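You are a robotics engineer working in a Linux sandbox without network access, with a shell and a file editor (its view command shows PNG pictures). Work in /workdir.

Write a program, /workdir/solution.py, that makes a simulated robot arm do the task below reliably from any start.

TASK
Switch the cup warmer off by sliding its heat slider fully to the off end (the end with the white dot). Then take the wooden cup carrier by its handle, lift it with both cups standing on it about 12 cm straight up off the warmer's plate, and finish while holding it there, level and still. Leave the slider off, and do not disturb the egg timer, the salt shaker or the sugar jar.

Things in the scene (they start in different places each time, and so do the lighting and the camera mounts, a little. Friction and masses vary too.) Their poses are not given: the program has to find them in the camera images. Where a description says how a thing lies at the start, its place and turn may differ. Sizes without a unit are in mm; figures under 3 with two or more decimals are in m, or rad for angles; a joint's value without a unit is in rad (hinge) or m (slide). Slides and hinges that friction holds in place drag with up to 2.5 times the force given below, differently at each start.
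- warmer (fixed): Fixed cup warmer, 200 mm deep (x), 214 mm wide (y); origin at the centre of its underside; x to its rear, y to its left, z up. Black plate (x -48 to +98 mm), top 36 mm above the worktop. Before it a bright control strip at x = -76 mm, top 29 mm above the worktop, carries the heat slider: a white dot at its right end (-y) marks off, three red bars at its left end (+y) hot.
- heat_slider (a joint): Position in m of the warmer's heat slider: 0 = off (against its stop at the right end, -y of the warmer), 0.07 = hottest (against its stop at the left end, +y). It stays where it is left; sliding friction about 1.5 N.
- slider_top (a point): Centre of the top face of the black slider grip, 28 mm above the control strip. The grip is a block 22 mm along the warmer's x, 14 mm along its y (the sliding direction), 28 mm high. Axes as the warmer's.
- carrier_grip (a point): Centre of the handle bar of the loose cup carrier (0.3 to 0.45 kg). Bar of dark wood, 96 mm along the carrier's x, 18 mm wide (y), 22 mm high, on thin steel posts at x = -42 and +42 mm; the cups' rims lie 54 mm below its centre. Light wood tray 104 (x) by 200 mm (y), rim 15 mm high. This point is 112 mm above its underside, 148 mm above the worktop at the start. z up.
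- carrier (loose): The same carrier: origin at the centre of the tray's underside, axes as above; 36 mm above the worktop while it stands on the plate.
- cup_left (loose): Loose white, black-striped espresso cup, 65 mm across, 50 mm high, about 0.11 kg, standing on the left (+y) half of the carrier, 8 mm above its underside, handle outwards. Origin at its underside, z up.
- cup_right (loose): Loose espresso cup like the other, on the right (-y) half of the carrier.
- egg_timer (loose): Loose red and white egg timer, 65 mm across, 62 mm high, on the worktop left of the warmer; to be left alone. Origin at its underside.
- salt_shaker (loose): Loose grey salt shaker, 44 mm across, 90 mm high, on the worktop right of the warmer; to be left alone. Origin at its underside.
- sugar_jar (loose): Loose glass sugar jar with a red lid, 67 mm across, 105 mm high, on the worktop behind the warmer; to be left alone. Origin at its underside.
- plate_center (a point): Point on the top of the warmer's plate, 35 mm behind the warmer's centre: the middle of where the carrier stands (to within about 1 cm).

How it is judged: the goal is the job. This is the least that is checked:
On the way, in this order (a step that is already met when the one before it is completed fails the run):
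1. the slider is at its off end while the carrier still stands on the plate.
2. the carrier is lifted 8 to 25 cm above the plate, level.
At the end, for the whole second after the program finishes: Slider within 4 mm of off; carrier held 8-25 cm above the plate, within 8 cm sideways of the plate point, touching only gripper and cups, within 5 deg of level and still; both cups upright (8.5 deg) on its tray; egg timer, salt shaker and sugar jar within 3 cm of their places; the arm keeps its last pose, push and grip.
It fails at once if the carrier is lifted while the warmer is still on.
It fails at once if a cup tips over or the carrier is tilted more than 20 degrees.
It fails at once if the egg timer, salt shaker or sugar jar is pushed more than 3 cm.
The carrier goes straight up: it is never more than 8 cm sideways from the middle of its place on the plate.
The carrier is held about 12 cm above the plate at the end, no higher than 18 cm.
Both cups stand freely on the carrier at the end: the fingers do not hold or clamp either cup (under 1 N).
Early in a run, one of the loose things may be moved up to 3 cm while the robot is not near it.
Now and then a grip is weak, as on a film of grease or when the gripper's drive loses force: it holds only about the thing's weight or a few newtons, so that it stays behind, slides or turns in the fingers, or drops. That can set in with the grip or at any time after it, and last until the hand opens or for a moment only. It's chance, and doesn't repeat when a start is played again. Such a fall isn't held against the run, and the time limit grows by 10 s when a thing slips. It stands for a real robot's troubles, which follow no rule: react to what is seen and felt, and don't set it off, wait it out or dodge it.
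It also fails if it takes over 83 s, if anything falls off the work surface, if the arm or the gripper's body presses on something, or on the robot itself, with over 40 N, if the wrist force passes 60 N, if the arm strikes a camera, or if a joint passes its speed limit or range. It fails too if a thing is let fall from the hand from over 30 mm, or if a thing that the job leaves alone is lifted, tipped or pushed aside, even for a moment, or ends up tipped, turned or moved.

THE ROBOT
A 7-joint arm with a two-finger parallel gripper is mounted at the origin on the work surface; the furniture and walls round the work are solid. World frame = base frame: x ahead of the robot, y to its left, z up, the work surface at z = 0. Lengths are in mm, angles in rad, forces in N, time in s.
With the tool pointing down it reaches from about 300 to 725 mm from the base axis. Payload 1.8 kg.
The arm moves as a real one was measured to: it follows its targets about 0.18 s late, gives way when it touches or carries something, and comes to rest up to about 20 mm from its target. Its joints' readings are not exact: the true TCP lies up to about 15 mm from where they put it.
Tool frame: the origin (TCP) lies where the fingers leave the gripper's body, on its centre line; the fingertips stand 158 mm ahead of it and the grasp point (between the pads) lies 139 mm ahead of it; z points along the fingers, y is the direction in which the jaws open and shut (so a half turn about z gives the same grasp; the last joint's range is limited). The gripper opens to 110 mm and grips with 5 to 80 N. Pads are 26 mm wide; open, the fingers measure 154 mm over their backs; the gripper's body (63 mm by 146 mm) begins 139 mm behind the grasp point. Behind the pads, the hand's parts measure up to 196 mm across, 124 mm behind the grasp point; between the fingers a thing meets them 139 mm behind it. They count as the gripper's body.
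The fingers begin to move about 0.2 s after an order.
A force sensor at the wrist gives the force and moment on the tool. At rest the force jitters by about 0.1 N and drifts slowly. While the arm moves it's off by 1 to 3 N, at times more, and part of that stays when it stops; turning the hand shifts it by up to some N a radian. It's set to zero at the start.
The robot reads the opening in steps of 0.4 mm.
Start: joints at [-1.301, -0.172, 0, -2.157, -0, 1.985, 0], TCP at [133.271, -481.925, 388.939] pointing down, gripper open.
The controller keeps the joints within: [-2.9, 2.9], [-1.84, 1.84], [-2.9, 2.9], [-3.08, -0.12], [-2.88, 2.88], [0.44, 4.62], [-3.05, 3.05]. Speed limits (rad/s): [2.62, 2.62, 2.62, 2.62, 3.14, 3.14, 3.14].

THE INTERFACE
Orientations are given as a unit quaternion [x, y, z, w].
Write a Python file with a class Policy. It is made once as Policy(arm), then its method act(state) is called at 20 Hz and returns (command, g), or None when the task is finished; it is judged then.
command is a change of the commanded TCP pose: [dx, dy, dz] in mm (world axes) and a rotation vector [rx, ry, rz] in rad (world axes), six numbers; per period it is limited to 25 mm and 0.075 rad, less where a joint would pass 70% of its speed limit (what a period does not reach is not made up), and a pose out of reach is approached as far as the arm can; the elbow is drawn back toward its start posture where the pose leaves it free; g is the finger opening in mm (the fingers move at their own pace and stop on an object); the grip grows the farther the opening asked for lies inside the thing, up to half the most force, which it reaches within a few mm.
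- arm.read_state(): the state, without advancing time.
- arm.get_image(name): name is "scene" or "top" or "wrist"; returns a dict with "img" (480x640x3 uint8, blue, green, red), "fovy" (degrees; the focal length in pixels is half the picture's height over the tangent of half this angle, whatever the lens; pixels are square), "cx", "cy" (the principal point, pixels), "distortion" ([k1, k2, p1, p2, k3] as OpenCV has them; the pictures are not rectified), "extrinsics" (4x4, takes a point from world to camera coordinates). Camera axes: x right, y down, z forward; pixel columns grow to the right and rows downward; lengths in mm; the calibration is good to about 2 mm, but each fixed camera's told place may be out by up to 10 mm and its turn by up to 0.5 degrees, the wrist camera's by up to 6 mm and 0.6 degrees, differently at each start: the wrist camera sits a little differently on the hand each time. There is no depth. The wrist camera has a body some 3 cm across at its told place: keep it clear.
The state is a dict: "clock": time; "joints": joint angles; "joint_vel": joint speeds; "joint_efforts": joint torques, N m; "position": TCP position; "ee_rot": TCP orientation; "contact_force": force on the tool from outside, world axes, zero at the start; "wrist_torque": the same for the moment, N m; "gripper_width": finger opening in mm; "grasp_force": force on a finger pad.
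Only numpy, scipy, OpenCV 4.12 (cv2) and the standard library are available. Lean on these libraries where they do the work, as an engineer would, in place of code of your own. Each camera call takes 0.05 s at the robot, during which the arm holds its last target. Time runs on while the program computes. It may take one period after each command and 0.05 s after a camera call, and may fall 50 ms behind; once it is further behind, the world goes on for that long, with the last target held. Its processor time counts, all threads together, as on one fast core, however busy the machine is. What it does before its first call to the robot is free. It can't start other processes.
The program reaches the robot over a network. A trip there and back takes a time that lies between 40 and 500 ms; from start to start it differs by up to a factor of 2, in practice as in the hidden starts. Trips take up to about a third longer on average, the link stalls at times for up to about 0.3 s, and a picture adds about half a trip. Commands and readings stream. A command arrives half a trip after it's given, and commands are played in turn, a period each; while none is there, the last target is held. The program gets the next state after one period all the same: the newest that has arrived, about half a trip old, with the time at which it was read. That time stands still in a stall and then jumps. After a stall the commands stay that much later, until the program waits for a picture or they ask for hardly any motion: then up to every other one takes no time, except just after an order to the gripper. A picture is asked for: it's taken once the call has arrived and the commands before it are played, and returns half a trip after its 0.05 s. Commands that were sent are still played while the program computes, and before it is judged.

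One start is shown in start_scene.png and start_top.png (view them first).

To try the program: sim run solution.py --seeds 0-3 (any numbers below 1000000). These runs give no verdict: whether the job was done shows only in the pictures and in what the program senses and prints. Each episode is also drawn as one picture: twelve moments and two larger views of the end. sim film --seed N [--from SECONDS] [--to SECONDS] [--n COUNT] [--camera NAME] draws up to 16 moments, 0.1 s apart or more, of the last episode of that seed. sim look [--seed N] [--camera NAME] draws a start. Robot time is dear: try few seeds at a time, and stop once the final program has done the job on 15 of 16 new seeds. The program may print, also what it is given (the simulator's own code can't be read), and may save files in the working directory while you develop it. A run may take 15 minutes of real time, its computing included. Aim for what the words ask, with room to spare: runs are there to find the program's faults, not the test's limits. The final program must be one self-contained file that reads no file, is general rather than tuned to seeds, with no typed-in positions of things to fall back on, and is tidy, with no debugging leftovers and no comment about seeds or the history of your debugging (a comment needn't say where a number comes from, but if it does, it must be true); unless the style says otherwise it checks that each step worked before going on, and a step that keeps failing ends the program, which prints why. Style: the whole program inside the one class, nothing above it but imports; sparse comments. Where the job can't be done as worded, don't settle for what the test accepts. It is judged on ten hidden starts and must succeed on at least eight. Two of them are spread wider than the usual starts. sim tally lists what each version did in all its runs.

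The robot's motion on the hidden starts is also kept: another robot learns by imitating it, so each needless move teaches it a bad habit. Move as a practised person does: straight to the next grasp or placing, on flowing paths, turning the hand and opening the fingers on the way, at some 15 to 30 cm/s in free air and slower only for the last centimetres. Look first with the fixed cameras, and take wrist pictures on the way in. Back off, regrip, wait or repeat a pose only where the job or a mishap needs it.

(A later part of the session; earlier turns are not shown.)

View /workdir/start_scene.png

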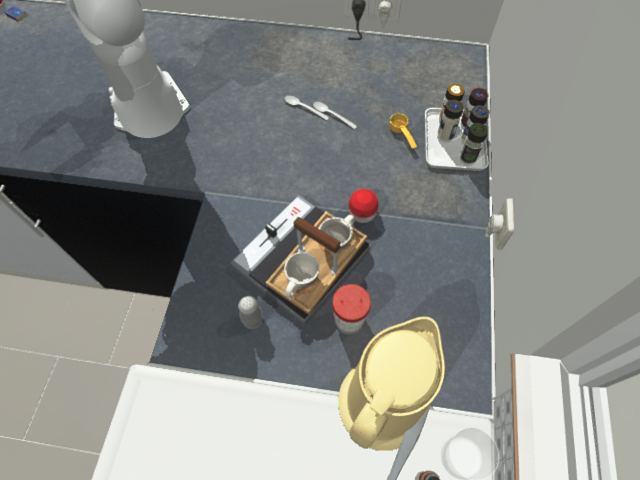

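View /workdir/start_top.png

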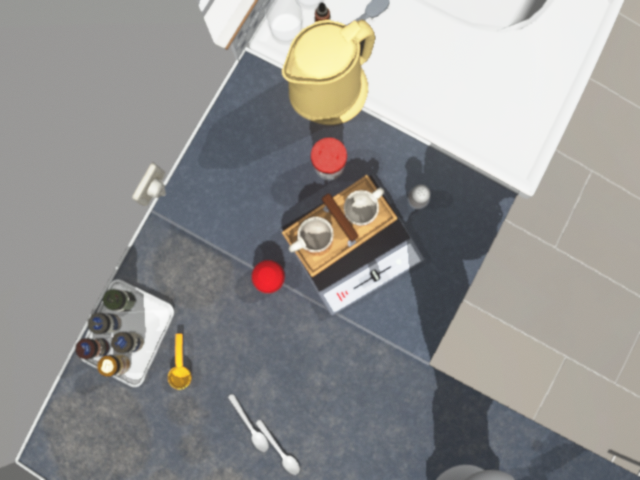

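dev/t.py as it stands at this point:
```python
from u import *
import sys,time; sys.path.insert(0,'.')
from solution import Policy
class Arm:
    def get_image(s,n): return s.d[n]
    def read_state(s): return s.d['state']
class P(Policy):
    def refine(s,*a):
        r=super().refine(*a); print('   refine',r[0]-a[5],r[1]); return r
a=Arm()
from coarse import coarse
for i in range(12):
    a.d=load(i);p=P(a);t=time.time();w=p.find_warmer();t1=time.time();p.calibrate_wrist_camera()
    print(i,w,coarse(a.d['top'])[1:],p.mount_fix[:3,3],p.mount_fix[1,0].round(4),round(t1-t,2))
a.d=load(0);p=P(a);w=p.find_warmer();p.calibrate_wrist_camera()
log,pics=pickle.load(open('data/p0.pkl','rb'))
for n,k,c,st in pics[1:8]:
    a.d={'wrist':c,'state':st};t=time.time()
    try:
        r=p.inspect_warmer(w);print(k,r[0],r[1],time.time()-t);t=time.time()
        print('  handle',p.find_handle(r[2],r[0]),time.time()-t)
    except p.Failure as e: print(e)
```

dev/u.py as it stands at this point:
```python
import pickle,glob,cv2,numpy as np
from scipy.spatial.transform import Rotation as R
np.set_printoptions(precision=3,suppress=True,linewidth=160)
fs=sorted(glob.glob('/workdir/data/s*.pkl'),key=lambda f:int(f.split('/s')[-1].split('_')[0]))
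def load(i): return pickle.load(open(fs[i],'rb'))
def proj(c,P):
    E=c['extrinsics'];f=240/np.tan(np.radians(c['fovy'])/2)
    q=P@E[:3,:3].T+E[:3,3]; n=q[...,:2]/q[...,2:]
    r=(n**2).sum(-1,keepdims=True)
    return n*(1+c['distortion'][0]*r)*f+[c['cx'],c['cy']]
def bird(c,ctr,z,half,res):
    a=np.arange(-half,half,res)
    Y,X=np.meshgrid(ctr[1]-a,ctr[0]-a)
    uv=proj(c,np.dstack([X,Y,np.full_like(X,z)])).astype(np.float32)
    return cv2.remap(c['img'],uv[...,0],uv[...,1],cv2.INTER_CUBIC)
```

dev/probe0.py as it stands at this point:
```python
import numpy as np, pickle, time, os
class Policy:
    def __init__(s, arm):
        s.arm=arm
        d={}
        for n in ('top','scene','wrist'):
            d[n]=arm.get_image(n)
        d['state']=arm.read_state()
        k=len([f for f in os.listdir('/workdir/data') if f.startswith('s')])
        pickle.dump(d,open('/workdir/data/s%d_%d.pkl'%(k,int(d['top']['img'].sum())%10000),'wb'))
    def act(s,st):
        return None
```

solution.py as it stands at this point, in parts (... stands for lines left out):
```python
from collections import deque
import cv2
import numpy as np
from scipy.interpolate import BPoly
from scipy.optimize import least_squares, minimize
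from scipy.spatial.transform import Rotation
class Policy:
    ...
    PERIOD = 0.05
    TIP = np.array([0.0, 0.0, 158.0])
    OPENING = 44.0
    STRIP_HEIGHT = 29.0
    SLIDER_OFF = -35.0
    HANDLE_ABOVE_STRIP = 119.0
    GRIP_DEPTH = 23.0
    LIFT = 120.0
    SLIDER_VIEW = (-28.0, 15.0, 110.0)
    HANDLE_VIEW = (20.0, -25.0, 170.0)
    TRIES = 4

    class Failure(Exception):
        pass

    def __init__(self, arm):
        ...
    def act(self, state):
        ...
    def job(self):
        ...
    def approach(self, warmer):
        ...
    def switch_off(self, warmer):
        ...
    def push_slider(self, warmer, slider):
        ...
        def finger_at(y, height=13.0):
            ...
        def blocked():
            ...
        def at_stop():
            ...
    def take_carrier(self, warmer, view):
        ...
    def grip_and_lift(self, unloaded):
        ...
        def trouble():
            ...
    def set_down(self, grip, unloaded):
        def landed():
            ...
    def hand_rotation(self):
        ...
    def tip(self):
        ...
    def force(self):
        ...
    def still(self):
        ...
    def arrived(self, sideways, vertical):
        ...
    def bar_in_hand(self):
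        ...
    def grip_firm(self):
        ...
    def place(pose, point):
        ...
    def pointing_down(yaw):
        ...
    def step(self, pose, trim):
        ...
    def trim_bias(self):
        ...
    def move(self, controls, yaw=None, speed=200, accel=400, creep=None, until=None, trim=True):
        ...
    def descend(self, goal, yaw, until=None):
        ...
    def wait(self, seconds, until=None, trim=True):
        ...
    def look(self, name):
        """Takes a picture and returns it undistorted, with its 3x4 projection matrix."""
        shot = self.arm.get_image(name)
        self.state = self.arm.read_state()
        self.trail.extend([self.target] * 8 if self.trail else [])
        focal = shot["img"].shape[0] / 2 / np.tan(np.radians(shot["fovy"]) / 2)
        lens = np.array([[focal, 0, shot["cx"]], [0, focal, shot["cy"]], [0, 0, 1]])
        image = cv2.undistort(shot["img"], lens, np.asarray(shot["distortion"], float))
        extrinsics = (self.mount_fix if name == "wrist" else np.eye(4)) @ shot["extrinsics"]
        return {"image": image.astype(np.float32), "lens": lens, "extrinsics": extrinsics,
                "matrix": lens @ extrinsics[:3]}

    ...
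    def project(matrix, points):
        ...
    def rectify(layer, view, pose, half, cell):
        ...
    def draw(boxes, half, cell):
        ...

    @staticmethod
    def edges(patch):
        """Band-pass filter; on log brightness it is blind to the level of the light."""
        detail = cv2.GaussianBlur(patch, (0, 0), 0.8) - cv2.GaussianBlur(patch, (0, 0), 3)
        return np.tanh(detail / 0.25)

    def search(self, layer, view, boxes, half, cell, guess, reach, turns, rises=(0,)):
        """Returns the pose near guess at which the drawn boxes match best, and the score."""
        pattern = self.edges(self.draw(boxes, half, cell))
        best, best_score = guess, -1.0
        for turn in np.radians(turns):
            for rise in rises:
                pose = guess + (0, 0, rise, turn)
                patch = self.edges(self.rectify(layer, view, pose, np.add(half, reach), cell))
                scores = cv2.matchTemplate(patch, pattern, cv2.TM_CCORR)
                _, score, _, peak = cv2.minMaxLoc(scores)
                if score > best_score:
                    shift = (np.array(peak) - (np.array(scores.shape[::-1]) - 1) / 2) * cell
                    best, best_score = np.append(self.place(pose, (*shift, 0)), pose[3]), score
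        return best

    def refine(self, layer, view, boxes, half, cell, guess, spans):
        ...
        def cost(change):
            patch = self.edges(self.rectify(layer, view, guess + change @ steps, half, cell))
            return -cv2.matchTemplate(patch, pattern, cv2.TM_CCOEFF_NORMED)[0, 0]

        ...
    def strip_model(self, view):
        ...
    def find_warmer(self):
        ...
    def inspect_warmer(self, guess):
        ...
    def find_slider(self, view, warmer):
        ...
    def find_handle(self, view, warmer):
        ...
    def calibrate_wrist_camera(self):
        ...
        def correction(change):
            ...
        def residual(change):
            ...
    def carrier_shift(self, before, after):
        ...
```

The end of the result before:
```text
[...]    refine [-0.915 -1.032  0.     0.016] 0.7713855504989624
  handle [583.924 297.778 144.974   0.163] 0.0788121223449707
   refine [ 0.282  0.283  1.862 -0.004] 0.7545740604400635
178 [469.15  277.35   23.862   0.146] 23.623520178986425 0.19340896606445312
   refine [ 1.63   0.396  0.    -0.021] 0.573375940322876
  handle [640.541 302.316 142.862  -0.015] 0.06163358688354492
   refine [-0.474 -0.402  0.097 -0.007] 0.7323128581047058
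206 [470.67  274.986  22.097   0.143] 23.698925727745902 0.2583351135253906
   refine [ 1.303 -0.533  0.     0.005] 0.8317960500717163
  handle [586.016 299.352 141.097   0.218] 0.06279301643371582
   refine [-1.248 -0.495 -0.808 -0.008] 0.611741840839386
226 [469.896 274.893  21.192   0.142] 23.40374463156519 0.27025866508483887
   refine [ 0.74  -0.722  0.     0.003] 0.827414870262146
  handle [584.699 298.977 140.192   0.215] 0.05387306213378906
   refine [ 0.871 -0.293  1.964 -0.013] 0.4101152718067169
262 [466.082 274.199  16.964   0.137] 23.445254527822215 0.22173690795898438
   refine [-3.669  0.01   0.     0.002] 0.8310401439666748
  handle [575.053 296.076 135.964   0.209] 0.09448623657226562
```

```bash
cd /workdir; python3 - <<'E'
s=open('solution.py').read()
s=s.replace("HANDLE_VIEW = (20.0, -25.0, 170.0)","HANDLE_VIEW = (30.0, -28.0, 175.0)")
s=s.replace('''    def search(self''','''    def edges_in_view(self, layer, *window):
        return self.edges(self.rectify(layer, *window)) * self.rectify(window[0]["inside"], *window)

    def search(self''')
s=s.replace("patch = self.edges(self.rectify(layer, view, pose, np.add(half, reach), cell))","patch = self.edges_in_view(layer, view, pose, np.add(half, reach), cell)")
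s=s.replace("patch = self.edges(self.rectify(layer, view, guess + change @ steps, half, cell))","patch = self.edges_in_view(layer, view, guess + change @ steps, half, cell)")
s=s.replace('''        return {"image": image.astype(np.float32), "lens": lens, "extrinsics": extrinsics,
                "matrix": lens @ extrinsics[:3]}''','''        inside = np.pad(np.ones(np.subtract(image.shape[:2], 8), np.float32), 4)
        return {"image": image.astype(np.float32), "inside": inside, "lens": lens,
                "extrinsics": extrinsics, "matrix": lens @ extrinsics[:3]}''')
open('solution.py','w').write(s)
E
python3 dev/t.py | tail -28 | grep -v refine
cat > dev/wrap.txt <<'E'

import pickle, os
Base=Policy
class Policy(Base):
    def __init__(s,arm):
        class A:
            def get_image(_,n):
                c=arm.get_image(n); s.pics.append((n,len(s.log),c,arm.read_state())); return c
            def read_state(_): return arm.read_state()
        s.log=[];s.pics=[];s.notes=[]
        super().__init__(A())
    def act(s,st):
        r=super().act(st)
        if r is None:
            k=len([f for f in os.listdir('/workdir/data') if f[0]=='r'])
            pickle.dump((s.log,s.pics),open('/workdir/data/r%d.pkl'%k,'wb')); print('log',k,'end',s.tip().round(1),s.force().round(1))
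        else: s.log.append((s.state,s.target.copy(),s.bias.copy(),s.opening))
        return r
    def refine(s,*a):
        r=super().refine(*a); print(len(s.log),'fit',r[0].round(2),round(r[1],2)); return r
    def find_slider(s,*a):
        r=super().find_slider(*a); print('slider',r); return r
    def carrier_shift(s,*a):
        r=super().carrier_shift(*a); print('shift',r); return r
E
cat > dev/show.py <<'E'
from u import *
import sys
log,pics=pickle.load(open('data/r%s.pkl'%sys.argv[1],'rb'))
a=int(sys.argv[2]) if len(sys.argv)>2 else 0; stp=int(sys.argv[3]) if len(sys.argv)>3 else 3
ims=[p[2]['img'] for p in pics[2:]]; ims+= [ims[0]*0]*(-len(ims)%2)
cv2.imwrite('dev/m.png',np.vstack([np.hstack(ims[i:i+2]) for i in range(0,len(ims),2)]))
print([p[1] for p in pics])
for i,(st,t,b,g) in enumerate(log):
    if i%stp==0 and i>=a:
        r=R.from_quat(st['ee_rot']);A=R.from_euler('z',-t[3])
        e=(r*R.from_euler('xz',[np.pi,t[3]]).inv()).as_rotvec()
        print(i,'%.2f'%st['clock'],A.apply(t[:3]).round(0),'err',A.apply(st['position']+r.apply([0,0,158])-t[:3]).round(1),'b',A.apply(b[:3]).round(0),np.degrees(e).round(1),'F',A.apply(st['contact_force']).round(1),round(st['gripper_width'],1),round(st['grasp_force'],1),'%.3f'%abs(st['joint_vel']).max())
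E
cat solution.py dev/wrap.txt > dev/logged.py; sim run dev/logged.py --seeds 0; python3 dev/show.py 0 60
```

View /workdir/dev/m.png

```text
  handle [584.513 298.168 143.998   0.218] 0.12248444557189941
100 [471.154 275.07   25.603   0.146] 23.759589849558594 0.19431114196777344
  handle [584.818 297.594 144.603   0.207] 0.13752102851867676
134 [469.975 275.764  25.974   0.147] 23.70033785586756 0.23893237113952637
  handle [583.795 299.081 144.974   0.217] 0.08340144157409668
178 [469.15  277.35   23.862   0.146] 23.623520178986425 0.2313530445098877
the carrier's handle is not in sight
206 [470.67  274.986  22.097   0.143] 23.698925727745902 0.278764009475708
  handle [586.016 299.352 141.097   0.218] 0.07275772094726562
226 [469.896 274.893  21.192   0.142] 23.40374463156519 0.3159475326538086
  handle [584.699 298.977 140.192   0.215] 0.06608128547668457
262 [466.082 274.199  16.964   0.137] 23.445254527822215 0.2583765983581543
  handle [575.053 296.076 135.964   0.209] 0.09527969360351562
seed 0: ran (19.29 s, 0.26 s of it while the program computed)
  peaks (forces smoothed over 0.04 s; joint_speed as a share of its limit): {'wrist_N': 8.7, 'joint_speed': 0.27}
  printed:
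    0 fit [4.6827e+02 2.8102e+02 2.9000e+01 1.5000e-01] 0.81
    69 fit [4.7131e+02 2.7522e+02 2.5360e+01 1.4000e-01] 0.8
    slider 23.739861618108478
    170 fit [4.701e+02 2.752e+02 2.160e+01 1.400e-01] 0.69
    slider -35.42678591992932
    170 fit [5.8550e+02 2.9963e+02 1.4060e+02 2.2000e-01] 0.81
    shift (np.float64(-1.867221949355338), np.float64(0.263834994082323))
    Done: the slider is off and the carrier is held above the plate.
    log 0 end [584.1 298.7 225.3] [-6.6 -4.2 -6.8]
seed 0 drawn, picture: /workdir/pics/film_14_0.png
1 run
[0, 0, 69, 170, 255, 287]
60 4.02 [471. 173. 154.] err [ -46.7 -154.9   29.6] b [-2.  3. -2.] [-1.4 -1.6 -4. ] F [-6.9 -1.2  0.3] 43.8 0.0 0.381
63 4.17 [475. 202. 145.] err [ -38.7 -142.5   31. ] b [-1.  2. -2.] [-0.8 -1.6 -1.3] F [-7.  -4.1 -0.2] 43.8 0.0 0.411
66 4.32 [477. 219. 140.] err [ -29.9 -118.    28.9] b [-0.  1. -2.] [-0.4 -1.5  0.5] F [-6.6 -2.6 -0.1] 43.8 0.0 0.559
69 5.03 [478. 223. 139.] err [-7.4  3.  -4.3] b [ 1.  1. -2.] [0.6 0.3 1.1] F [-6.7 -2.2 -0.5] 43.8 0.0 0.096
72 5.25 [485. 223. 139.] err [-12.3   1.6  -4.2] b [ 2.  1. -1.] [0.7 0.4 0.9] F [-7.  -3.4  0.2] 43.8 0.0 0.009
75 5.40 [499. 223. 133.] err [-26.3   1.9   2.1] b [ 2.  1. -0.] [0.7 0.3 0.9] F [-6.9 -2.6 -0.1] 43.8 0.0 0.003
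78 5.55 [505. 224. 109.] err [-31.7   1.9  25.5] b [3. 1. 1.] [0.7 0.3 1. ] F [-6.9 -2.7  0.1] 43.8 0.0 0.023
81 5.70 [505. 224.  83.] err [-30.3   0.8  52.8] b [3. 2. 1.] [0.6 0.  1.1] F [-7.3 -3.  -0.1] 43.8 0.0 0.176
84 5.85 [505. 225.  63.] err [-21.3  -0.8  75.6] b [3. 2. 2.] [ 0.4 -0.6  1. ] F [-7.1 -2.8  0.2] 43.8 0.0 0.216
87 6.00 [505. 225.  51.] err [-9.5 -3.1 82.7] b [4. 2. 2.] [ 0.1 -0.8  0.8] F [-5.7 -2.2  1.9] 43.8 0.0 0.314
90 6.15 [505. 225.  43.] err [-1.8 -3.7 68.9] b [4. 3. 2.] [ 0.  -0.7  0.5] F [-6.9 -2.5  1. ] 43.8 0.0 0.406
93 6.30 [505. 225.  38.] err [ 1.5 -1.4 46.7] b [4. 3. 2.] [ 0.1 -0.2  0.3] F [-7.6 -3.5 -0.3] 43.8 0.0 0.390
96 6.45 [505. 221.  38.] err [ 1.8  4.9 23.7] b [4. 3. 2.] [0.1 0.3 0.1] F [-6.6 -2.2 -1.1] 43.8 0.0 0.257
99 6.60 [505. 211.  38.] err [ 1.  16.5 10.5] b [4. 3. 2.] [ 0.1  0.7 -0. ] F [-7.  -2.9 -0.6] 43.8 0.0 0.159
102 6.75 [505. 199.  38.] err [ 1.1 28.8  4.7] b [4. 3. 2.] [ 0.   0.8 -0.1] F [-6.7 -2.6 -0.2] 43.8 0.0 0.145
105 6.89 [505. 187.  38.] err [ 1.6 40.2  2.4] b [4. 3. 2.] [-0.1  0.7 -0.1] F [-6.9 -2.2  0.2] 43.8 0.0 0.129
108 7.05 [505. 175.  38.] err [ 3.4 47.8  1.5] b [4. 3. 2.] [-0.4  0.6 -0.4] F [-7.  -2.4  0.5] 43.8 0.0 0.130
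111 7.20 [505. 163.  38.] err [ 6.3 50.  -0.7] b [4. 3. 2.] [-0.6  0.5 -1.1] F [-7.9 -0.6  1.3] 43.8 1.1 0.133
114 7.35 [505. 154.  38.] err [ 7.8 50.1 -2.6] b [4. 3. 2.] [-0.6  0.5 -1.2] F [-7.2 -0.6  1.6] 43.8 1.0 0.152
117 7.50 [505. 150.  38.] err [ 8.  43.4 -2.8] b [4. 3. 2.] [-0.6  0.5 -1.2] F [-7.6 -0.   1.2] 43.8 1.0 0.177
120 7.65 [505. 147.  38.] err [ 8.  34.1 -2.8] b [4. 3. 2.] [-0.7  0.5 -1.2] F [-8.  -0.7  0.6] 43.8 1.0 0.182
123 7.80 [505. 144.  38.] err [ 8.  24.8 -2.7] b [4. 3. 2.] [-0.7  0.5 -1.2] F [-7.2 -0.3  0.6] 43.8 1.0 0.158
126 7.95 [505. 141.  38.] err [ 8.  18.5 -2.6] b [4. 3. 2.] [-0.8  0.5 -1.3] F [-7.4 -0.8  0.4] 43.8 1.0 0.087
129 8.10 [505. 138.  38.] err [ 8.  17.5 -2.6] b [4. 3. 2.] [-0.7  0.5 -1.3] F [-7.   1.   0.1] 43.8 1.9 0.081
132 8.25 [505. 135.  38.] err [ 8.  20.5 -2.6] b [4. 3. 2.] [-0.6  0.4 -1.3] F [-7.   0.7  0.2] 43.8 1.6 0.064
135 8.40 [505. 132.  38.] err [ 8.  23.4 -2.7] b [4. 3. 2.] [-0.4  0.4 -1.2] F [-7.2  1.8  0.3] 44.2 2.2 0.054
138 8.55 [505. 129.  38.] err [ 8.  25.9 -2.7] b [4. 3. 2.] [-0.3  0.4 -1.2] F [-7.1  3.  -0. ] 44.2 2.7 0.050
141 8.69 [505. 129.  38.] err [ 8.  25.8 -2.8] b [4. 3. 2.] [-0.1  0.4 -1.2] F [-7.3  3.9 -0.2] 44.2 3.2 0.048
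144 8.85 [505. 129.  38.] err [ 8.  25.7 -2.8] b [4. 3. 2.] [ 0.1  0.4 -1.2] F [-7.3  5.2 -0.4] 44.2 3.8 0.043
147 9.00 [505. 133.  38.] err [ 8.  22.  -2.9] b [4. 3. 2.] [ 0.2  0.4 -1.2] F [-7.4  6.  -0.3] 44.2 4.3 0.040
150 9.15 [505. 148.  43.] err [ 7.9  6.9 -7.8] b [4. 3. 2.] [ 0.3  0.4 -1.1] F [-7.4  6.1 -0.6] 44.2 4.3 0.038
153 9.30 [506. 157.  71.] err [  6.9  -1.8 -35.2] b [4. 3. 2.] [ 0.3  0.3 -1.1] F [-7.4  6.  -0.5] 44.2 4.3 0.039
156 9.45 [509. 160. 103.] err [  4.3  -5.1 -67.7] b [4. 3. 2.] [ 0.3  0.3 -1.1] F [-7.2  5.3 -0.4] 44.2 3.9 0.041
159 9.60 [513. 163. 136.] err [  0.1  -7.3 -99.9] b [4. 3. 2.] [ 0.2  0.3 -1. ] F [-5.4 -0.6 -1.3] 44.2 1.1 0.069
162 9.75 [519. 167. 167.] err [  -5.1   -9.1 -126.9] b [4. 3. 2.] [ 0.3 -0.1 -0.8] F [-6.8 -3.3 -1.7] 43.8 0.0 0.150
165 9.90 [528. 172. 191.] err [ -12.6  -10.6 -128.2] b [4. 3. 2.] [ 0.  -0.2 -0.3] F [-7.7 -1.8 -1.8] 43.8 0.0 0.529
168 10.05 [535. 176. 200.] err [ -15.2  -11.9 -100.8] b [4. 3. 2.] [-0.3 -0.5  0. ] F [-6.6 -1.1 -0.6] 43.8 0.0 0.605
171 10.89 [539. 177. 200.] err [ 5.  -1.9 -0.3] b [4. 3. 2.] [-0.4 -1.5  0.3] F [-6.6 -2.8 -0.2] 43.8 0.0 0.037
174 11.04 [550. 178. 200.] err [-5.5 -6.3 -2. ] b [4. 4. 2.] [-0.4 -1.4 -0.1] F [-6.6 -2.7 -0.5] 43.8 0.0 0.010
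177 11.19 [571. 180. 200.] err [-23.8 -13.4  -1.6] b [5. 4. 2.] [-0.4 -1.4 -0.7] F [-7.  -2.5 -0.5] 43.8 0.0 0.006
180 11.34 [597. 182. 198.] err [-48.1 -22.3   0.6] b [5. 4. 2.] [-0.4 -1.4 -1.4] F [-7.3 -2.5 -0.6] 43.8 0.0 0.018
183 11.49 [622. 182. 188.] err [-68.4 -28.6  11.9] b [6. 4. 3.] [-0.3 -1.4 -2.1] F [-7.6 -2.4 -1.2] 43.8 0.0 0.161
186 11.64 [632. 177. 163.] err [-67.8 -26.4  38.6] b [6. 4. 3.] [-0.2 -1.4 -2.7] F [-7.8 -3.1  0.9] 43.8 0.0 0.388
189 11.79 [635. 171. 142.] err [-51.9 -18.6  61.3] b [7. 4. 2.] [-0.  -1.2 -3.1] F [-8.  -2.8  0.3] 43.8 0.0 0.623
192 11.94 [636. 167. 130.] err [-28.9  -8.6  72. ] b [7. 4. 1.] [ 0.3 -1.  -3.2] F [-6.1 -2.9  0.5] 43.8 0.0 0.691
195 12.09 [636. 167. 123.] err [-8.1 -0.  65.9] b [8. 4. 1.] [ 0.5 -0.6 -3. ] F [-5.1 -1.8  0.8] 43.8 0.0 0.513
198 12.24 [636. 167. 118.] err [-3.3  2.5 43.9] b [8. 4. 1.] [-0.1  0.8 -2.5] F [-6.3 -1.5 -0.4] 43.8 0.0 0.339
201 12.39 [636. 167. 118.] err [-1.6  3.1 19.8] b [8. 3. 1.] [-0.3  1.6 -1.9] F [-7.4 -1.6 -1.6] 43.8 0.0 0.205
204 12.54 [636. 167. 118.] err [-0.6  3.   7.2] b [7. 2. 1.] [-0.5  1.9 -1.5] F [-6.8 -1.8 -0.3] 43.8 0.0 0.081
207 12.69 [636. 167. 118.] err [0.3 2.7 2.6] b [6. 2. 1.] [-0.5  1.9 -1.3] F [-7.2 -2.5 -0.1] 43.8 0.0 0.042
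210 12.84 [636. 167. 118.] err [1.6 2.6 1.2] b [5. 1. 1.] [-0.5  1.8 -1.1] F [-7.  -2.3  0.1] 43.8 0.0 0.029
213 12.99 [636. 167. 118.] err [3.1 2.4 1.4] b [3. 1. 1.] [-0.5  1.5 -0.8] F [-7.1 -2.8  0.3] 43.8 0.0 0.030
216 13.14 [636. 167. 118.] err [4.5 2.3 1.4] b [2. 0. 1.] [-0.4  1.3 -0.6] F [-7.  -2.7  0.3] 43.8 0.0 0.039
219 13.28 [636. 167. 118.] err [5.4 2.1 0.5] b [ 1. -0.  0.] [-0.3  1.1 -0.4] F [-7.3 -2.7 -0.1] 43.8 0.0 0.053
222 13.44 [636. 167. 118.] err [ 6.1  2.  -1.1] b [-0. -1.  1.] [-0.3  0.9 -0.2] F [-7.5 -2.   0.2] 43.8 0.0 0.052
225 13.59 [636. 167. 118.] err [ 6.8  1.8 -2.6] b [-1. -1.  1.] [-0.2  0.7 -0. ] F [-7.1 -2.5 -0.1] 43.8 0.0 0.056
228 13.74 [636. 167. 118.] err [ 7.2  1.6 -4. ] b [-3. -1.  2.] [-0.2  0.6  0.1] F [-7.1 -2.5 -0. ] 43.8 0.0 0.052
231 13.89 [636. 167. 118.] err [ 6.9  1.2 -4.5] b [-4. -2.  2.] [-0.1  0.4  0.2] F [-7.1 -2.3 -0. ] 43.8 0.0 0.056
234 14.04 [636. 167. 118.] err [ 6.3  0.7 -4.1] b [-5. -2.  3.] [-0.1  0.2  0.2] F [-7.1 -2.1 -0. ] 43.8 0.0 0.057
237 14.19 [636. 167. 118.] err [ 5.4  0.1 -3.4] b [-6. -2.  4.] [-0.1  0.   0.3] F [-7.2 -2.4 -0. ] 43.8 0.0 0.053
240 14.34 [636. 167. 118.] err [ 4.4 -0.5 -2.6] b [-7. -2.  4.] [-0.1 -0.1  0.3] F [-7.2 -2.5 -0. ] 43.8 0.0 0.046
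243 14.49 [636. 167. 118.] err [ 3.4 -1.  -1.7] b [-8. -2.  5.] [-0.1 -0.2  0.3] F [-7.  -2.5  0. ] 43.8 0.0 0.041
246 14.64 [636. 167. 118.] err [ 2.3 -1.4 -0.9] b [-8. -2.  5.] [-0.1 -0.2  0.2] F [-7.1 -2.8 -0.3] 43.8 0.0 0.035
249 14.79 [636. 167. 118.] err [ 1.2 -1.5 -0.2] b [-8. -2.  5.] [-0.1 -0.2  0.2] F [-7.  -2.5 -0.2] 43.8 0.0 0.029
252 14.94 [636. 167. 118.] err [ 0.2 -1.4  0.3] b [-8. -2.  5.] [-0.1 -0.2  0.2] F [-7.2 -2.7 -0.2] 43.8 0.0 0.019
255 15.66 [636. 167. 118.] err [-1.  -1.3  0.3] b [-8. -2.  5.] [-0.1 -0.2  0.1] F [-7.  -2.6 -0.2] 15.9 40.0 0.003
258 15.81 [636. 167. 124.] err [-1.  -1.3 -5.7] b [-8. -2.  5.] [-0.1 -0.2  0.1] F [-7.1 -2.6 -0.1] 15.9 40.0 0.002
261 15.96 [636. 167. 137.] err [ -1.   -1.3 -18.2] b [-7. -2.  5.] [-0.1 -0.2  0.1] F [-7.1 -2.6 -0.1] 15.9 40.0 0.003
264 16.11 [636. 167. 156.] err [ -1.   -1.3 -37.1] b [-7. -1.  5.] [-0.1 -0.2  0.1] F [-7.  -2.5 -0.3] 15.9 40.0 0.002
267 16.26 [636. 167. 178.] err [ -1.   -1.3 -59. ] b [-7. -1.  5.] [-0.1 -0.2  0.1] F [-6.4 -2.3 -2.6] 15.9 40.0 0.005
270 16.41 [636. 167. 200.] err [ -0.8  -1.4 -80.7] b [-7. -1.  5.] [-0.1 -0.2  0.1] F [-7.4 -2.9 -6.3] 15.9 40.0 0.011
273 16.56 [636. 167. 219.] err [ -0.   -1.1 -95.3] b [-6. -1.  5.] [ 0.1 -0.5  0. ] F [-7.  -2.5 -7.8] 15.9 39.9 0.087
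276 16.71 [636. 167. 231.] err [ -1.1  -1.4 -92.5] b [-6. -1.  5.] [ 0.1 -0.4 -0. ] F [-7.4 -1.7 -7.5] 15.9 39.9 0.324
279 16.86 [636. 167. 237.] err [ -1.6  -1.5 -73.7] b [-5. -0.  5.] [ 0.1 -0.4 -0.1] F [-6.6 -3.1 -6.2] 15.9 39.9 0.373
282 17.01 [636. 167. 238.] err [ -1.6  -1.3 -48.5] b [-5. -0.  5.] [ 0.2 -0.5 -0.1] F [-7.1 -3.5 -5.3] 15.9 39.9 0.344
285 17.16 [636. 167. 238.] err [ -1.7  -1.1 -28.5] b [-5. -0.  5.] [ 0.2 -0.6 -0.2] F [-7.3 -1.8 -4.9] 15.9 39.9 0.248
```

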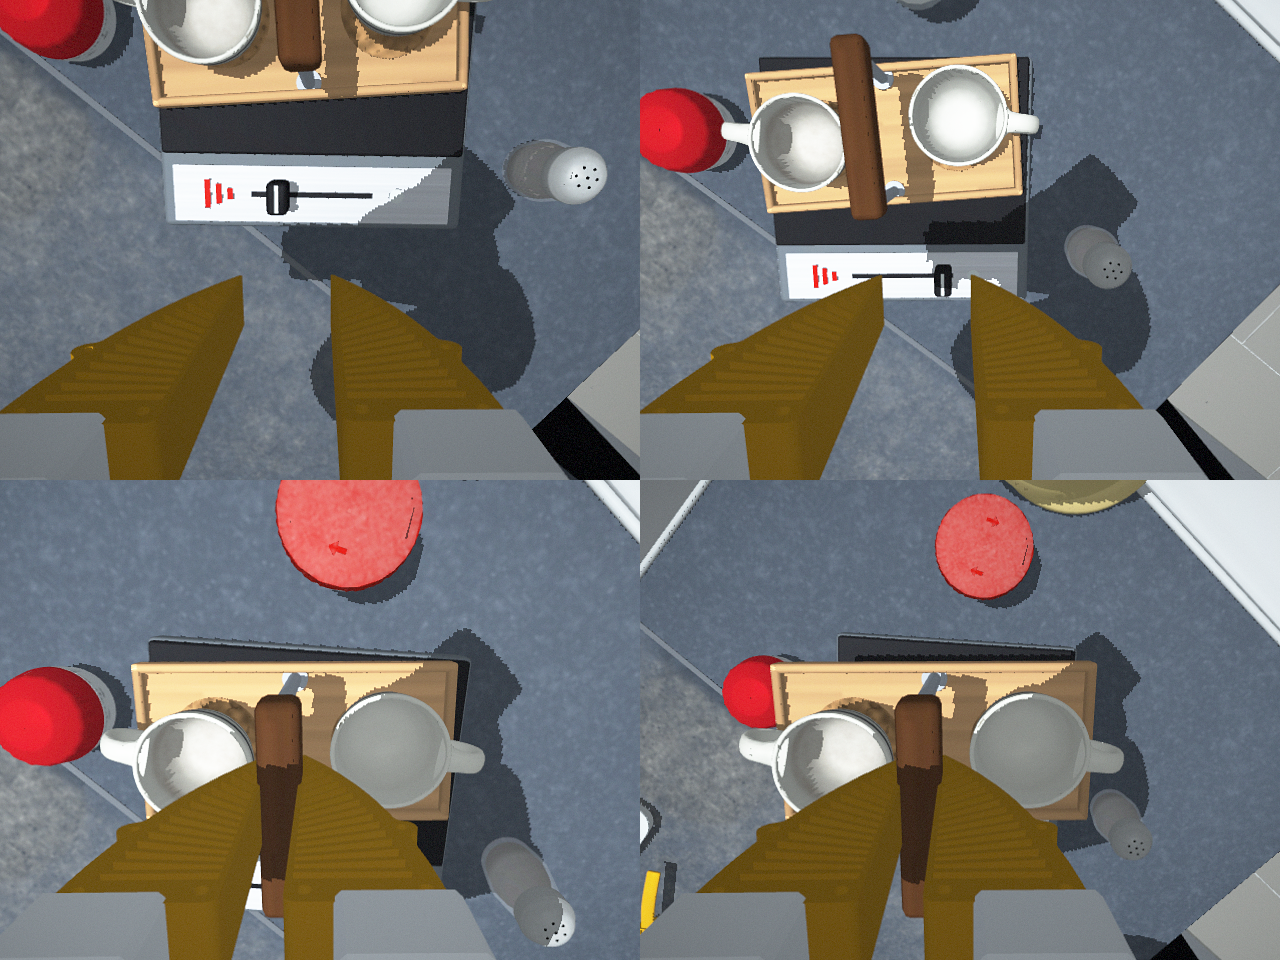

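```bash
cd /workdir; cat > dev/j.py <<'E'
from u import *
import sys
def fk(q):
    T=np.eye(4);O=[];Z=[]
    for qi,a,d,al in zip(q,[0,0,0,82.5,-82.5,0,88],[333,0,316,0,384,0,0],[0,-1,1,1,-1,1,1]):
        A=np.eye(4);A[:3,:3]=R.from_euler('XZ',[al*np.pi/2,qi]).as_matrix();A[:3,3]=R.from_euler('x',al*np.pi/2).apply([a,0,d])
        T=T@A;O.append(T[:3,3]);Z.append(T[:3,2])
    return T,np.array(O),np.array(Z)
def ik(q,p,r,off):
    q=q.copy()
    for _ in range(5):
        T,O,Z=fk(q);P=T@off
        J=np.r_[np.cross(Z,P[:3,3]-O).T,Z.T]
        e=np.r_[p-P[:3,3],(r*R.from_matrix(P[:3,:3]).inv()).as_rotvec()]
        q+=np.linalg.pinv(J)@e
    return q
if __name__=='__main__':
  log,pics=pickle.load(open('data/%s.pkl'%sys.argv[1],'rb'))
  s=log[0][0];H=np.eye(4);H[:3,:3]=R.from_quat(s['ee_rot']).as_matrix();H[:3,3]=s['position']
  off=np.linalg.inv(fk(s['joints'])[0])@H;print(off)
  if sys.argv[1][0]=='p':
    cmd=[(l[1],R.from_rotvec(np.radians([0,0,0]))*R.from_euler('xz',[np.pi,l[2]])) for l in log]
  else: cmd=[(t[:3]+b[:3]+[0,0,158],R.from_rotvec(b[3:])*R.from_euler('xz',[np.pi,t[3]])) for _,t,b,_ in log]
  for i in range(66,len(log),4):
    s=log[i][0];q=s['joints'];k=i-(7 if i>7 else 0)
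    print(i,np.degrees(q).round(1),'e',np.degrees(q-ik(q,*cmd[k],off)).round(2),'v',s['joint_vel'].round(2))
E
python3 dev/j.py p0; python3 dev/j.py r0 | tail -34
```

```text
[[  1.    0.    0.    0. ]
 [ -0.    1.   -0.   -0. ]
 [ -0.    0.    1.  190.5]
 [  0.    0.    0.    1. ]]
66 [ -20.6   -2.4   29.9 -125.7    1.9  122.6   17.9] e [-3.35 -0.23 -3.54  1.27  0.4  -2.52 -2.43] v [ 0.48  0.06  0.12 -0.02  0.    0.07  0.15]
70 [ -15.2   -1.8   31.1 -125.9    1.9  123.4   19.5] e [-2.96 -0.26 -3.11  1.19  0.81 -2.43 -2.44] v [ 0.46  0.05  0.07 -0.01  0.    0.06  0.13]
74 [ -10.3   -1.2   31.7 -126.     1.9  124.    20.8] e [-2.59 -0.27 -2.7   1.11  1.19 -2.35 -2.46] v [ 0.43  0.05  0.03 -0.01 -0.    0.05  0.11]
78 [  -5.5   -0.7   31.8 -126.1    1.8  124.5   22.1] e [-1.92 -0.18 -1.98  1.03  1.4  -2.2  -2.27] v [ 0.37  0.04 -0.   -0.01 -0.02  0.04  0.1 ]
82 [   4.     0.1   29.2 -126.2    1.1  125.3   23.9] e [ 0.36  0.37  0.37  0.94  0.97 -1.69 -1.09] v [ 0.    0.   -0.02 -0.   -0.01  0.    0.  ]
86 [   4.     0.2   29.1 -126.2    1.1  125.3   23.9] e [-0.09  0.3  -0.09  0.95  1.   -1.77 -1.31] v [ 0.  0.  0. -0. -0. -0.  0.]
90 [   4.2    0.2   29.  -126.2    1.1  125.3   23.9] e [-0.09  0.3  -0.09  0.95  1.   -1.77 -1.31] v [ 0.08  0.   -0.08 -0.    0.    0.    0.  ]
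94 [   5.8    0.2   27.3 -126.2    1.1  125.3   23.9] e [-0.09  0.3  -0.09  0.95  1.   -1.77 -1.31] v [ 0.17 -0.   -0.17  0.   -0.   -0.    0.  ]
98 [   7.6    0.2   25.5 -126.2    1.1  125.3   23.9] e [-0.09  0.3  -0.08  0.95  0.99 -1.77 -1.32] v [ 0.16 -0.   -0.16  0.   -0.   -0.    0.  ]
102 [  12.7    0.2   20.5 -126.2    1.   125.3   23.9] e [-0.08  0.3  -0.08  0.95  0.97 -1.76 -1.33] v [ 0. -0. -0.  0.  0. -0. -0.]
106 [  12.7    0.2   20.5 -126.2    1.   125.3   23.9] e [-0.09  0.3  -0.08  0.95  0.97 -1.76 -1.33] v [-0.  0. -0. -0.  0.  0.  0.]
110 [  12.8    0.2   20.3 -126.2    1.   125.3   23.9] e [-0.05 -0.8  -0.04  0.94  1.45 -2.76 -1.55] v [ 0.06  0.01 -0.06  0.   -0.01  0.02 -0.  ]
114 [  13.9    0.7   19.1 -126.3    0.6  126.2   24. ] e [-0.03 -2.57  0.06  0.71  2.06 -3.96 -1.96] v [ 0.11  0.11 -0.12 -0.02 -0.06  0.14  0.01]
118 [  15.2    2.6   17.7 -126.5   -0.1  128.3   24.2] e [-0.12 -2.62  0.14  0.34  1.99 -3.55 -2.02] v [ 0.1   0.21 -0.13  0.   -0.07  0.2   0.02]
122 [  16.3    4.9   16.3 -126.5   -0.7  130.3   24.3] e [-0.26 -0.62  0.07  0.3   1.35 -1.8  -1.82] v [ 0.09  0.16 -0.11  0.   -0.03  0.13 -0.  ]
126 [  17.4    5.8   15.2 -126.5   -0.8  131.    24.3] e [-0.28  0.33  0.04  0.3   1.12 -1.16 -1.71] v [ 0.1   0.01 -0.09  0.   -0.    0.   -0.  ]
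130 [  18.5    5.8   14.2 -126.5   -0.8  131.    24.3] e [-0.23  0.36  0.06  0.3   0.98 -1.11 -1.61] v [ 0.09  0.   -0.08  0.    0.    0.01  0.  ]
134 [  19.4    5.8   13.2 -126.5   -0.8  131.    24.3] e [-0.2   0.38  0.06  0.3   0.86 -1.1  -1.52] v [ 0.08 -0.   -0.08  0.   -0.    0.   -0.  ]
138 [  21.6    5.8   11.  -126.5   -0.8  131.1   24.3] e [-0.17  0.43  0.03  0.3   0.57 -1.06 -1.32] v [ 0.  0.  0. -0. -0.  0.  0.]
142 [  21.6    5.8   11.  -126.5   -0.8  131.1   24.3] e [-0.1   0.51  0.08  0.4   0.55 -1.09 -1.19] v [-0. -0.  0. -0. -0.  0. -0.]
146 [  21.9    5.8   10.6 -126.5   -0.8  131.1   24.3] e [ 0.33  1.04  0.37  1.08  0.34 -1.26 -0.25] v [ 0.04 -0.   -0.07  0.    0.   -0.    0.  ]
150 [  22.2    5.8    9.7 -126.5   -0.8  131.1   24.3] e [ 0.79  1.87  0.63  2.14  0.03 -1.51  1.28] v [ 0.01 -0.   -0.1  -0.    0.   -0.    0.  ]
154 [  22.2    5.8    8.4 -126.6   -0.8  131.1   23.8] e [ 1.02  2.7   0.7   3.16 -0.25 -1.77  2.5 ] v [ 0.   -0.02 -0.13 -0.03  0.    0.   -0.1 ]
158 [  22.2    5.3    6.9 -127.3   -0.8  131.1   22.4] e [ 0.96  2.93  0.63  3.37 -0.46 -1.94  2.59] v [-0.   -0.06 -0.13 -0.08 -0.    0.01 -0.13]
162 [  22.2    4.6    5.7 -128.2   -0.8  131.3   21.1] e [ 0.72  2.6   0.46  2.98 -0.57 -1.9   2.22] v [-0.   -0.07 -0.1  -0.08  0.    0.01 -0.1 ]
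166 [  22.2    3.9    4.8 -129.    -0.8  131.4   20.2] e [ 0.28  2.    0.11  2.3  -0.61 -1.78  1.45] v [-0.   -0.04 -0.05 -0.04  0.    0.01 -0.05]
170 [  22.2    3.7    4.5 -129.2   -0.8  131.5   20. ] e [ 0.15  1.76  0.01  2.03 -0.61 -1.73  1.25] v [-0.   -0.01  0.   -0.01  0.    0.   -0.  ]
174 [  22.2    3.6    4.5 -129.3   -0.8  131.5   20. ] e [ 0.15  1.74  0.01  2.   -0.61 -1.7   1.25] v [-0.  0. -0.  0.  0.  0. -0.]
178 [  22.3    3.6    4.4 -129.3   -0.8  131.5   19.9] e [ 0.11  1.74 -0.02  2.   -0.62 -1.7   1.21] v [ 0.01 -0.   -0.02  0.    0.    0.   -0.  ]
182 [  22.9    3.6    3.8 -129.3   -0.8  131.5   19.9] e [ 0.11  1.74 -0.03  2.   -0.64 -1.7   1.21] v [-0. -0. -0. -0. -0.  0. -0.]
186 [  22.9    3.6    3.8 -129.3   -0.8  131.5   19.9] e [ 0.1   2.15 -0.04  1.75 -0.68 -1.04  1.22] v [-0.  0. -0. -0. -0.  0.  0.]
190 [  23.     3.4    3.7 -129.3   -0.8  131.5   19.9] e [ 0.05  4.33 -0.11 -0.04 -0.89  3.14  1.23] v [ 0.02 -0.07 -0.01 -0.   -0.    0.    0.  ]
194 [  23.2    1.6    3.6 -128.8   -0.8  130.    19.9] e [ 0.    5.13 -0.11 -2.55 -1.09  7.29  1.18] v [ 0.02 -0.24 -0.01  0.14 -0.   -0.37  0.  ]
198 [  23.5   -1.6    3.5 -126.3   -0.8  124.5   19.9] e [-0.04  3.49  0.01 -2.64 -1.17  5.97  1.1 ] v [ 0.03 -0.28 -0.01  0.26 -0.   -0.5   0.  ]
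202 [  23.8   -4.2    3.3 -123.8   -0.8  120.    19.9] e [-0.01  0.36  0.14 -1.45 -1.08  2.23  1.06] v [ 0.02 -0.16 -0.01  0.14  0.   -0.24 -0.  ]
206 [  24.    -4.8    3.2 -122.9   -0.8  118.9   19.9] e [ 0.07 -4.26  0.2  -5.6  -0.81  2.2   1.04] v [ 0.01  0.05 -0.02  0.08  0.   -0.01  0.  ]
210 [  24.2    4.2    2.7 -112.    -0.8  116.8   19.9] e [ 0.08  0.7  -0.03 -0.01 -0.6   1.36  1.04] v [ 0.01 -0.   -0.    0.01 -0.   -0.02 -0.  ]
214 [  24.2    4.2    2.7 -111.8   -0.8  116.6   19.9] e [ 0.1  -0.01 -0.01 -0.83 -0.56  1.47  1.04] v [-0.  0.  0.  0.  0. -0. -0.]
218 [  24.3    4.2    2.6 -111.8   -0.8  116.6   19.9] e [ 0.1  -0.   -0.01 -0.81 -0.57  1.45  1.05] v [ 0.01 -0.   -0.01 -0.   -0.   -0.   -0.  ]
222 [  24.4    4.2    2.5 -111.8   -0.8  116.6   19.9] e [ 0.1  -0.   -0.01 -0.81 -0.58  1.45  1.05] v [ 0.01  0.   -0.01  0.    0.    0.   -0.  ]
226 [  24.5    4.2    2.4 -111.8   -0.8  116.6   19.9] e [ 0.1  -0.   -0.01 -0.81 -0.58  1.45  1.06] v [ 0.01  0.   -0.01 -0.   -0.    0.   -0.  ]
230 [  24.7    4.2    2.1 -111.8   -0.8  116.6   19.9] e [ 0.11 -0.   -0.01 -0.81 -0.61  1.45  1.07] v [ 0.  0.  0. -0.  0. -0.  0.]
234 [  24.7    4.2    2.1 -111.8   -0.8  116.6   19.9] e [ 0.08 -0.57 -0.02 -1.51 -0.58  1.58  1.03] v [-0.  0. -0.  0.  0.  0.  0.]
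238 [  24.8    4.3    2.1 -111.5   -0.8  116.5   19.9] e [-0.03 -4.11 -0.1  -5.81 -0.43  2.41  0.78] v [ 0.01  0.05 -0.    0.1  -0.   -0.03 -0.  ]
242 [  25.     6.3    2.1 -108.7   -0.8  115.9   19.9] e [-0.12 -7.17 -0.14 -9.54 -0.22  3.32  0.46] v [ 0.02  0.3   0.    0.4  -0.   -0.09 -0.  ]
246 [  25.2   10.7    2.1 -103.    -0.8  114.6   19.9] e [-0.13 -6.62 -0.12 -9.12 -0.09  3.52  0.26] v [ 0.02  0.44 -0.    0.56  0.   -0.12 -0.  ]
250 [ 25.4  15.3   2.  -97.2  -0.8 113.3  19.9] e [-0.03 -2.6  -0.07 -4.19 -0.1   2.46  0.25] v [ 0.01  0.33 -0.01  0.4  -0.   -0.09  0.  ]
254 [ 25.5  17.5   1.9 -94.5  -0.8 112.7  19.9] e [ 0.02 -0.39 -0.06 -1.55 -0.12  1.84  0.27] v [ 0.01  0.07 -0.01  0.09 -0.   -0.03  0.  ]
258 [ 25.6  17.7   1.9 -94.1  -0.8 112.4  19.9] e [ 0.04 -0.2  -0.07 -1.1  -0.14  1.54  0.28] v [ 0.01 -0.   -0.01  0.02  0.   -0.02  0.  ]
262 [ 25.7  17.7   1.8 -94.   -0.8 112.3  19.9] e [ 0.05 -0.2  -0.07 -0.98 -0.17  1.45  0.3 ] v [ 0.   -0.   -0.01  0.    0.    0.    0.  ]
154 [  17.6   11.     7.3 -129.5   -1.5  140.3   18.8] e [ 0.9   1.9   0.7   1.88  0.54 -0.17  1.44] v [ 0.04 -0.   -0.04 -0.    0.01  0.   -0.01]
158 [  18.1   11.     6.9 -129.5   -1.5  140.3   18.8] e [-0.27  2.41 -0.07  0.4   0.47  1.85 -0.49] v [ 0.06 -0.   -0.05 -0.   -0.   -0.   -0.  ]
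162 [  18.8   10.5    6.4 -129.5   -1.5  140.1   18.8] e [-0.34  5.37 -0.41 -2.13 -0.31  7.69 -0.56] v [ 0.07 -0.14 -0.02  0.04  0.   -0.15  0.  ]
166 [  19.6    7.6    6.3 -127.5   -1.5  135.2   18.8] e [-0.08  5.06 -0.27 -3.99 -0.8   9.21 -0.42] v [ 0.06 -0.33 -0.01  0.26  0.   -0.58 -0.  ]
170 [  21.4    2.     5.4 -114.4   -1.4  117.9   18.8] e [ 0.18  0.27  0.15  3.76 -0.95 -1.95 -0.44] v [ 0.01  0.05 -0.01  0.04 -0.   -0.    0.  ]
174 [  21.4    2.6    5.4 -114.2   -1.4  117.9   18.8] e [ 0.01 -0.19 -0.   -0.7  -0.85  1.55 -0.76] v [ 0.    0.01 -0.    0.01 -0.   -0.   -0.  ]
178 [  21.4    2.7    5.4 -114.1   -1.4  117.9   18.8] e [-0.04 -1.05 -0.04 -2.09 -0.87  2.24 -0.79] v [ 0.   -0.   -0.    0.01  0.    0.    0.  ]
182 [  21.5    2.8    5.3 -113.8   -1.4  117.7   18.8] e [-0.13 -3.96 -0.13 -5.84 -0.8   3.33 -0.5 ] v [ 0.03  0.06 -0.02  0.1   0.   -0.04  0.  ]
186 [  21.9    4.7    5.  -111.1   -1.4  116.9   18.8] e [ -0.27  -7.97  -0.22 -10.95  -0.49   4.62  -0.06] v [ 0.04  0.27 -0.01  0.39  0.   -0.12  0.  ]
190 [  22.4    9.2    4.9 -104.9   -1.4  115.1   18.8] e [ -0.32 -10.05  -0.22 -12.56  -0.16   4.31   0.59] v [ 0.05  0.51 -0.01  0.67 -0.   -0.17  0.  ]
194 [ 23.   15.6   4.8 -97.4  -1.4 113.9  18.8] e [-0.01 -6.86 -0.17 -4.95 -0.12  0.06  1.5 ] v [ 0.04  0.55 -0.01  0.51 -0.   -0.01 -0.  ]
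198 [ 23.3  20.8   4.6 -94.4  -1.4 114.4  18.3] e [ 0.24 -3.1  -0.21 -0.74 -0.17 -1.91  1.73] v [ 0.02  0.34 -0.02  0.03  0.    0.17 -0.07]
202 [ 23.4  23.6   4.4 -94.4  -1.4 116.2  17.5] e [ 0.27 -1.05 -0.22 -0.27 -0.2  -1.07  1.4 ] v [ 0.01  0.16 -0.02 -0.    0.    0.11 -0.06]
206 [ 23.6  24.6   4.2 -94.4  -1.4 117.   17. ] e [ 0.27 -0.25 -0.22  0.2  -0.2  -1.1   1.24] v [ 0.02  0.04 -0.02  0.   -0.    0.04 -0.03]
210 [ 23.8  24.9   3.9 -94.4  -1.4 117.4  16.7] e [ 0.31  0.33 -0.24  0.75 -0.26 -1.19  1.25] v [ 0.01  0.   -0.02 -0.   -0.    0.03 -0.03]
214 [ 23.9  24.9   3.7 -94.4  -1.4 117.7  16.4] e [ 0.35  0.75 -0.26  1.44 -0.34 -1.47  1.28] v [ 0.01 -0.   -0.02 -0.    0.    0.03 -0.03]
218 [ 24.   24.9   3.5 -94.5  -1.4 118.2  16. ] e [ 0.38  1.21 -0.29  2.05 -0.42 -1.62  1.28] v [ 0.01 -0.   -0.01 -0.03 -0.    0.05 -0.03]
222 [ 24.2  24.9   3.4 -94.9  -1.4 118.8  15.7] e [ 0.4   1.66 -0.29  2.48 -0.47 -1.64  1.22] v [ 0.01 -0.   -0.01 -0.03  0.    0.05 -0.02]
226 [ 24.3  24.9   3.2 -95.3  -1.4 119.4  15.5] e [ 0.41  2.09 -0.29  2.88 -0.51 -1.65  1.15] v [ 0.01 -0.   -0.01 -0.03 -0.    0.06 -0.02]
230 [ 24.4  24.7   3.1 -95.8  -1.4 120.   15.3] e [ 0.41  2.35 -0.3   3.04 -0.56 -1.53  1.09] v [ 0.01 -0.03 -0.01 -0.05  0.    0.05 -0.01]
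234 [ 24.5  24.3   2.9 -96.4  -1.4 120.4  15.3] e [ 0.42  2.36 -0.3   2.97 -0.62 -1.4   1.06] v [ 0.01 -0.04 -0.01 -0.06  0.    0.03 -0.  ]
238 [ 24.6  23.8   2.8 -97.   -1.4 120.8  15.2] e [ 0.42  2.3  -0.31  2.85 -0.68 -1.29  1.04] v [ 0.01 -0.04 -0.01 -0.05  0.    0.02  0.  ]
242 [ 24.7  23.3   2.6 -97.6  -1.4 121.   15.2] e [ 0.42  2.2  -0.33  2.7  -0.76 -1.18  1.02] v [ 0.01 -0.04 -0.01 -0.04  0.    0.01 -0.  ]
246 [ 24.8  23.    2.5 -98.   -1.4 121.1  15.2] e [ 0.42  2.09 -0.34  2.55 -0.83 -1.1   0.99] v [ 0.01 -0.03 -0.01 -0.04  0.01  0.01 -0.  ]
250 [ 25.   22.6   2.4 -98.4  -1.3 121.1  15.2] e [ 0.41  1.94 -0.33  2.37 -0.85 -1.05  0.97] v [ 0.01 -0.02 -0.01 -0.03  0.01  0.    0.  ]
254 [ 25.   22.4   2.3 -98.6  -1.2 121.1  15.2] e [ 0.41  1.79 -0.33  2.2  -0.85 -1.02  0.97] v [ 0.01 -0.01 -0.01 -0.02  0.01  0.    0.  ]
258 [ 25.3  22.3   2.  -98.7  -1.1 121.1  15.2] e [ 0.43  1.67 -0.32  2.06 -0.86 -1.01  1.04] v [ 0. -0. -0.  0. -0. -0.  0.]
262 [ 25.3  22.3   2.  -98.7  -1.1 121.1  15.2] e [ 0.43  1.68 -0.33  2.   -0.87 -0.93  1.03] v [ 0.  0.  0. -0.  0.  0.  0.]
266 [ 25.3  22.3   2.  -98.7  -1.1 121.1  15.2] e [ 0.44  2.15 -0.34  1.24 -0.95  0.32  1.03] v [ 0.  0. -0.  0.  0.  0. -0.]
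270 [ 25.4  22.3   2.  -98.7  -1.1 121.1  15.2] e [ 0.46  3.13 -0.37 -0.43 -1.06  3.04  1.04] v [ 0.   -0.01 -0.01 -0.    0.   -0.    0.  ]
274 [ 25.4  21.6   1.9 -98.6  -1.  120.7  15.2] e [ 0.41  3.65 -0.37 -2.93 -1.02  6.41  1.03] v [ 0.   -0.11 -0.    0.07  0.01 -0.18 -0.  ]
278 [ 25.4  20.    1.9 -96.8  -0.9 117.1  15.2] e [ 0.37  2.88 -0.32 -4.22 -1.02  6.85  1.02] v [ 0.   -0.15 -0.    0.22  0.01 -0.37 -0.  ]
282 [ 25.5  18.4   1.9 -94.   -0.7 112.9  15.2] e [ 0.32  1.59 -0.27 -4.1  -0.97  5.72  1.01] v [ 0.   -0.11 -0.    0.25  0.01 -0.34 -0.  ]
286 [ 25.5  17.6   1.8 -91.5  -0.7 109.7  15.2] e [ 0.3   0.74 -0.23 -3.07 -0.93  4.01  1.02] v [ 0.   -0.03 -0.    0.18  0.01 -0.21 -0.  ]
```

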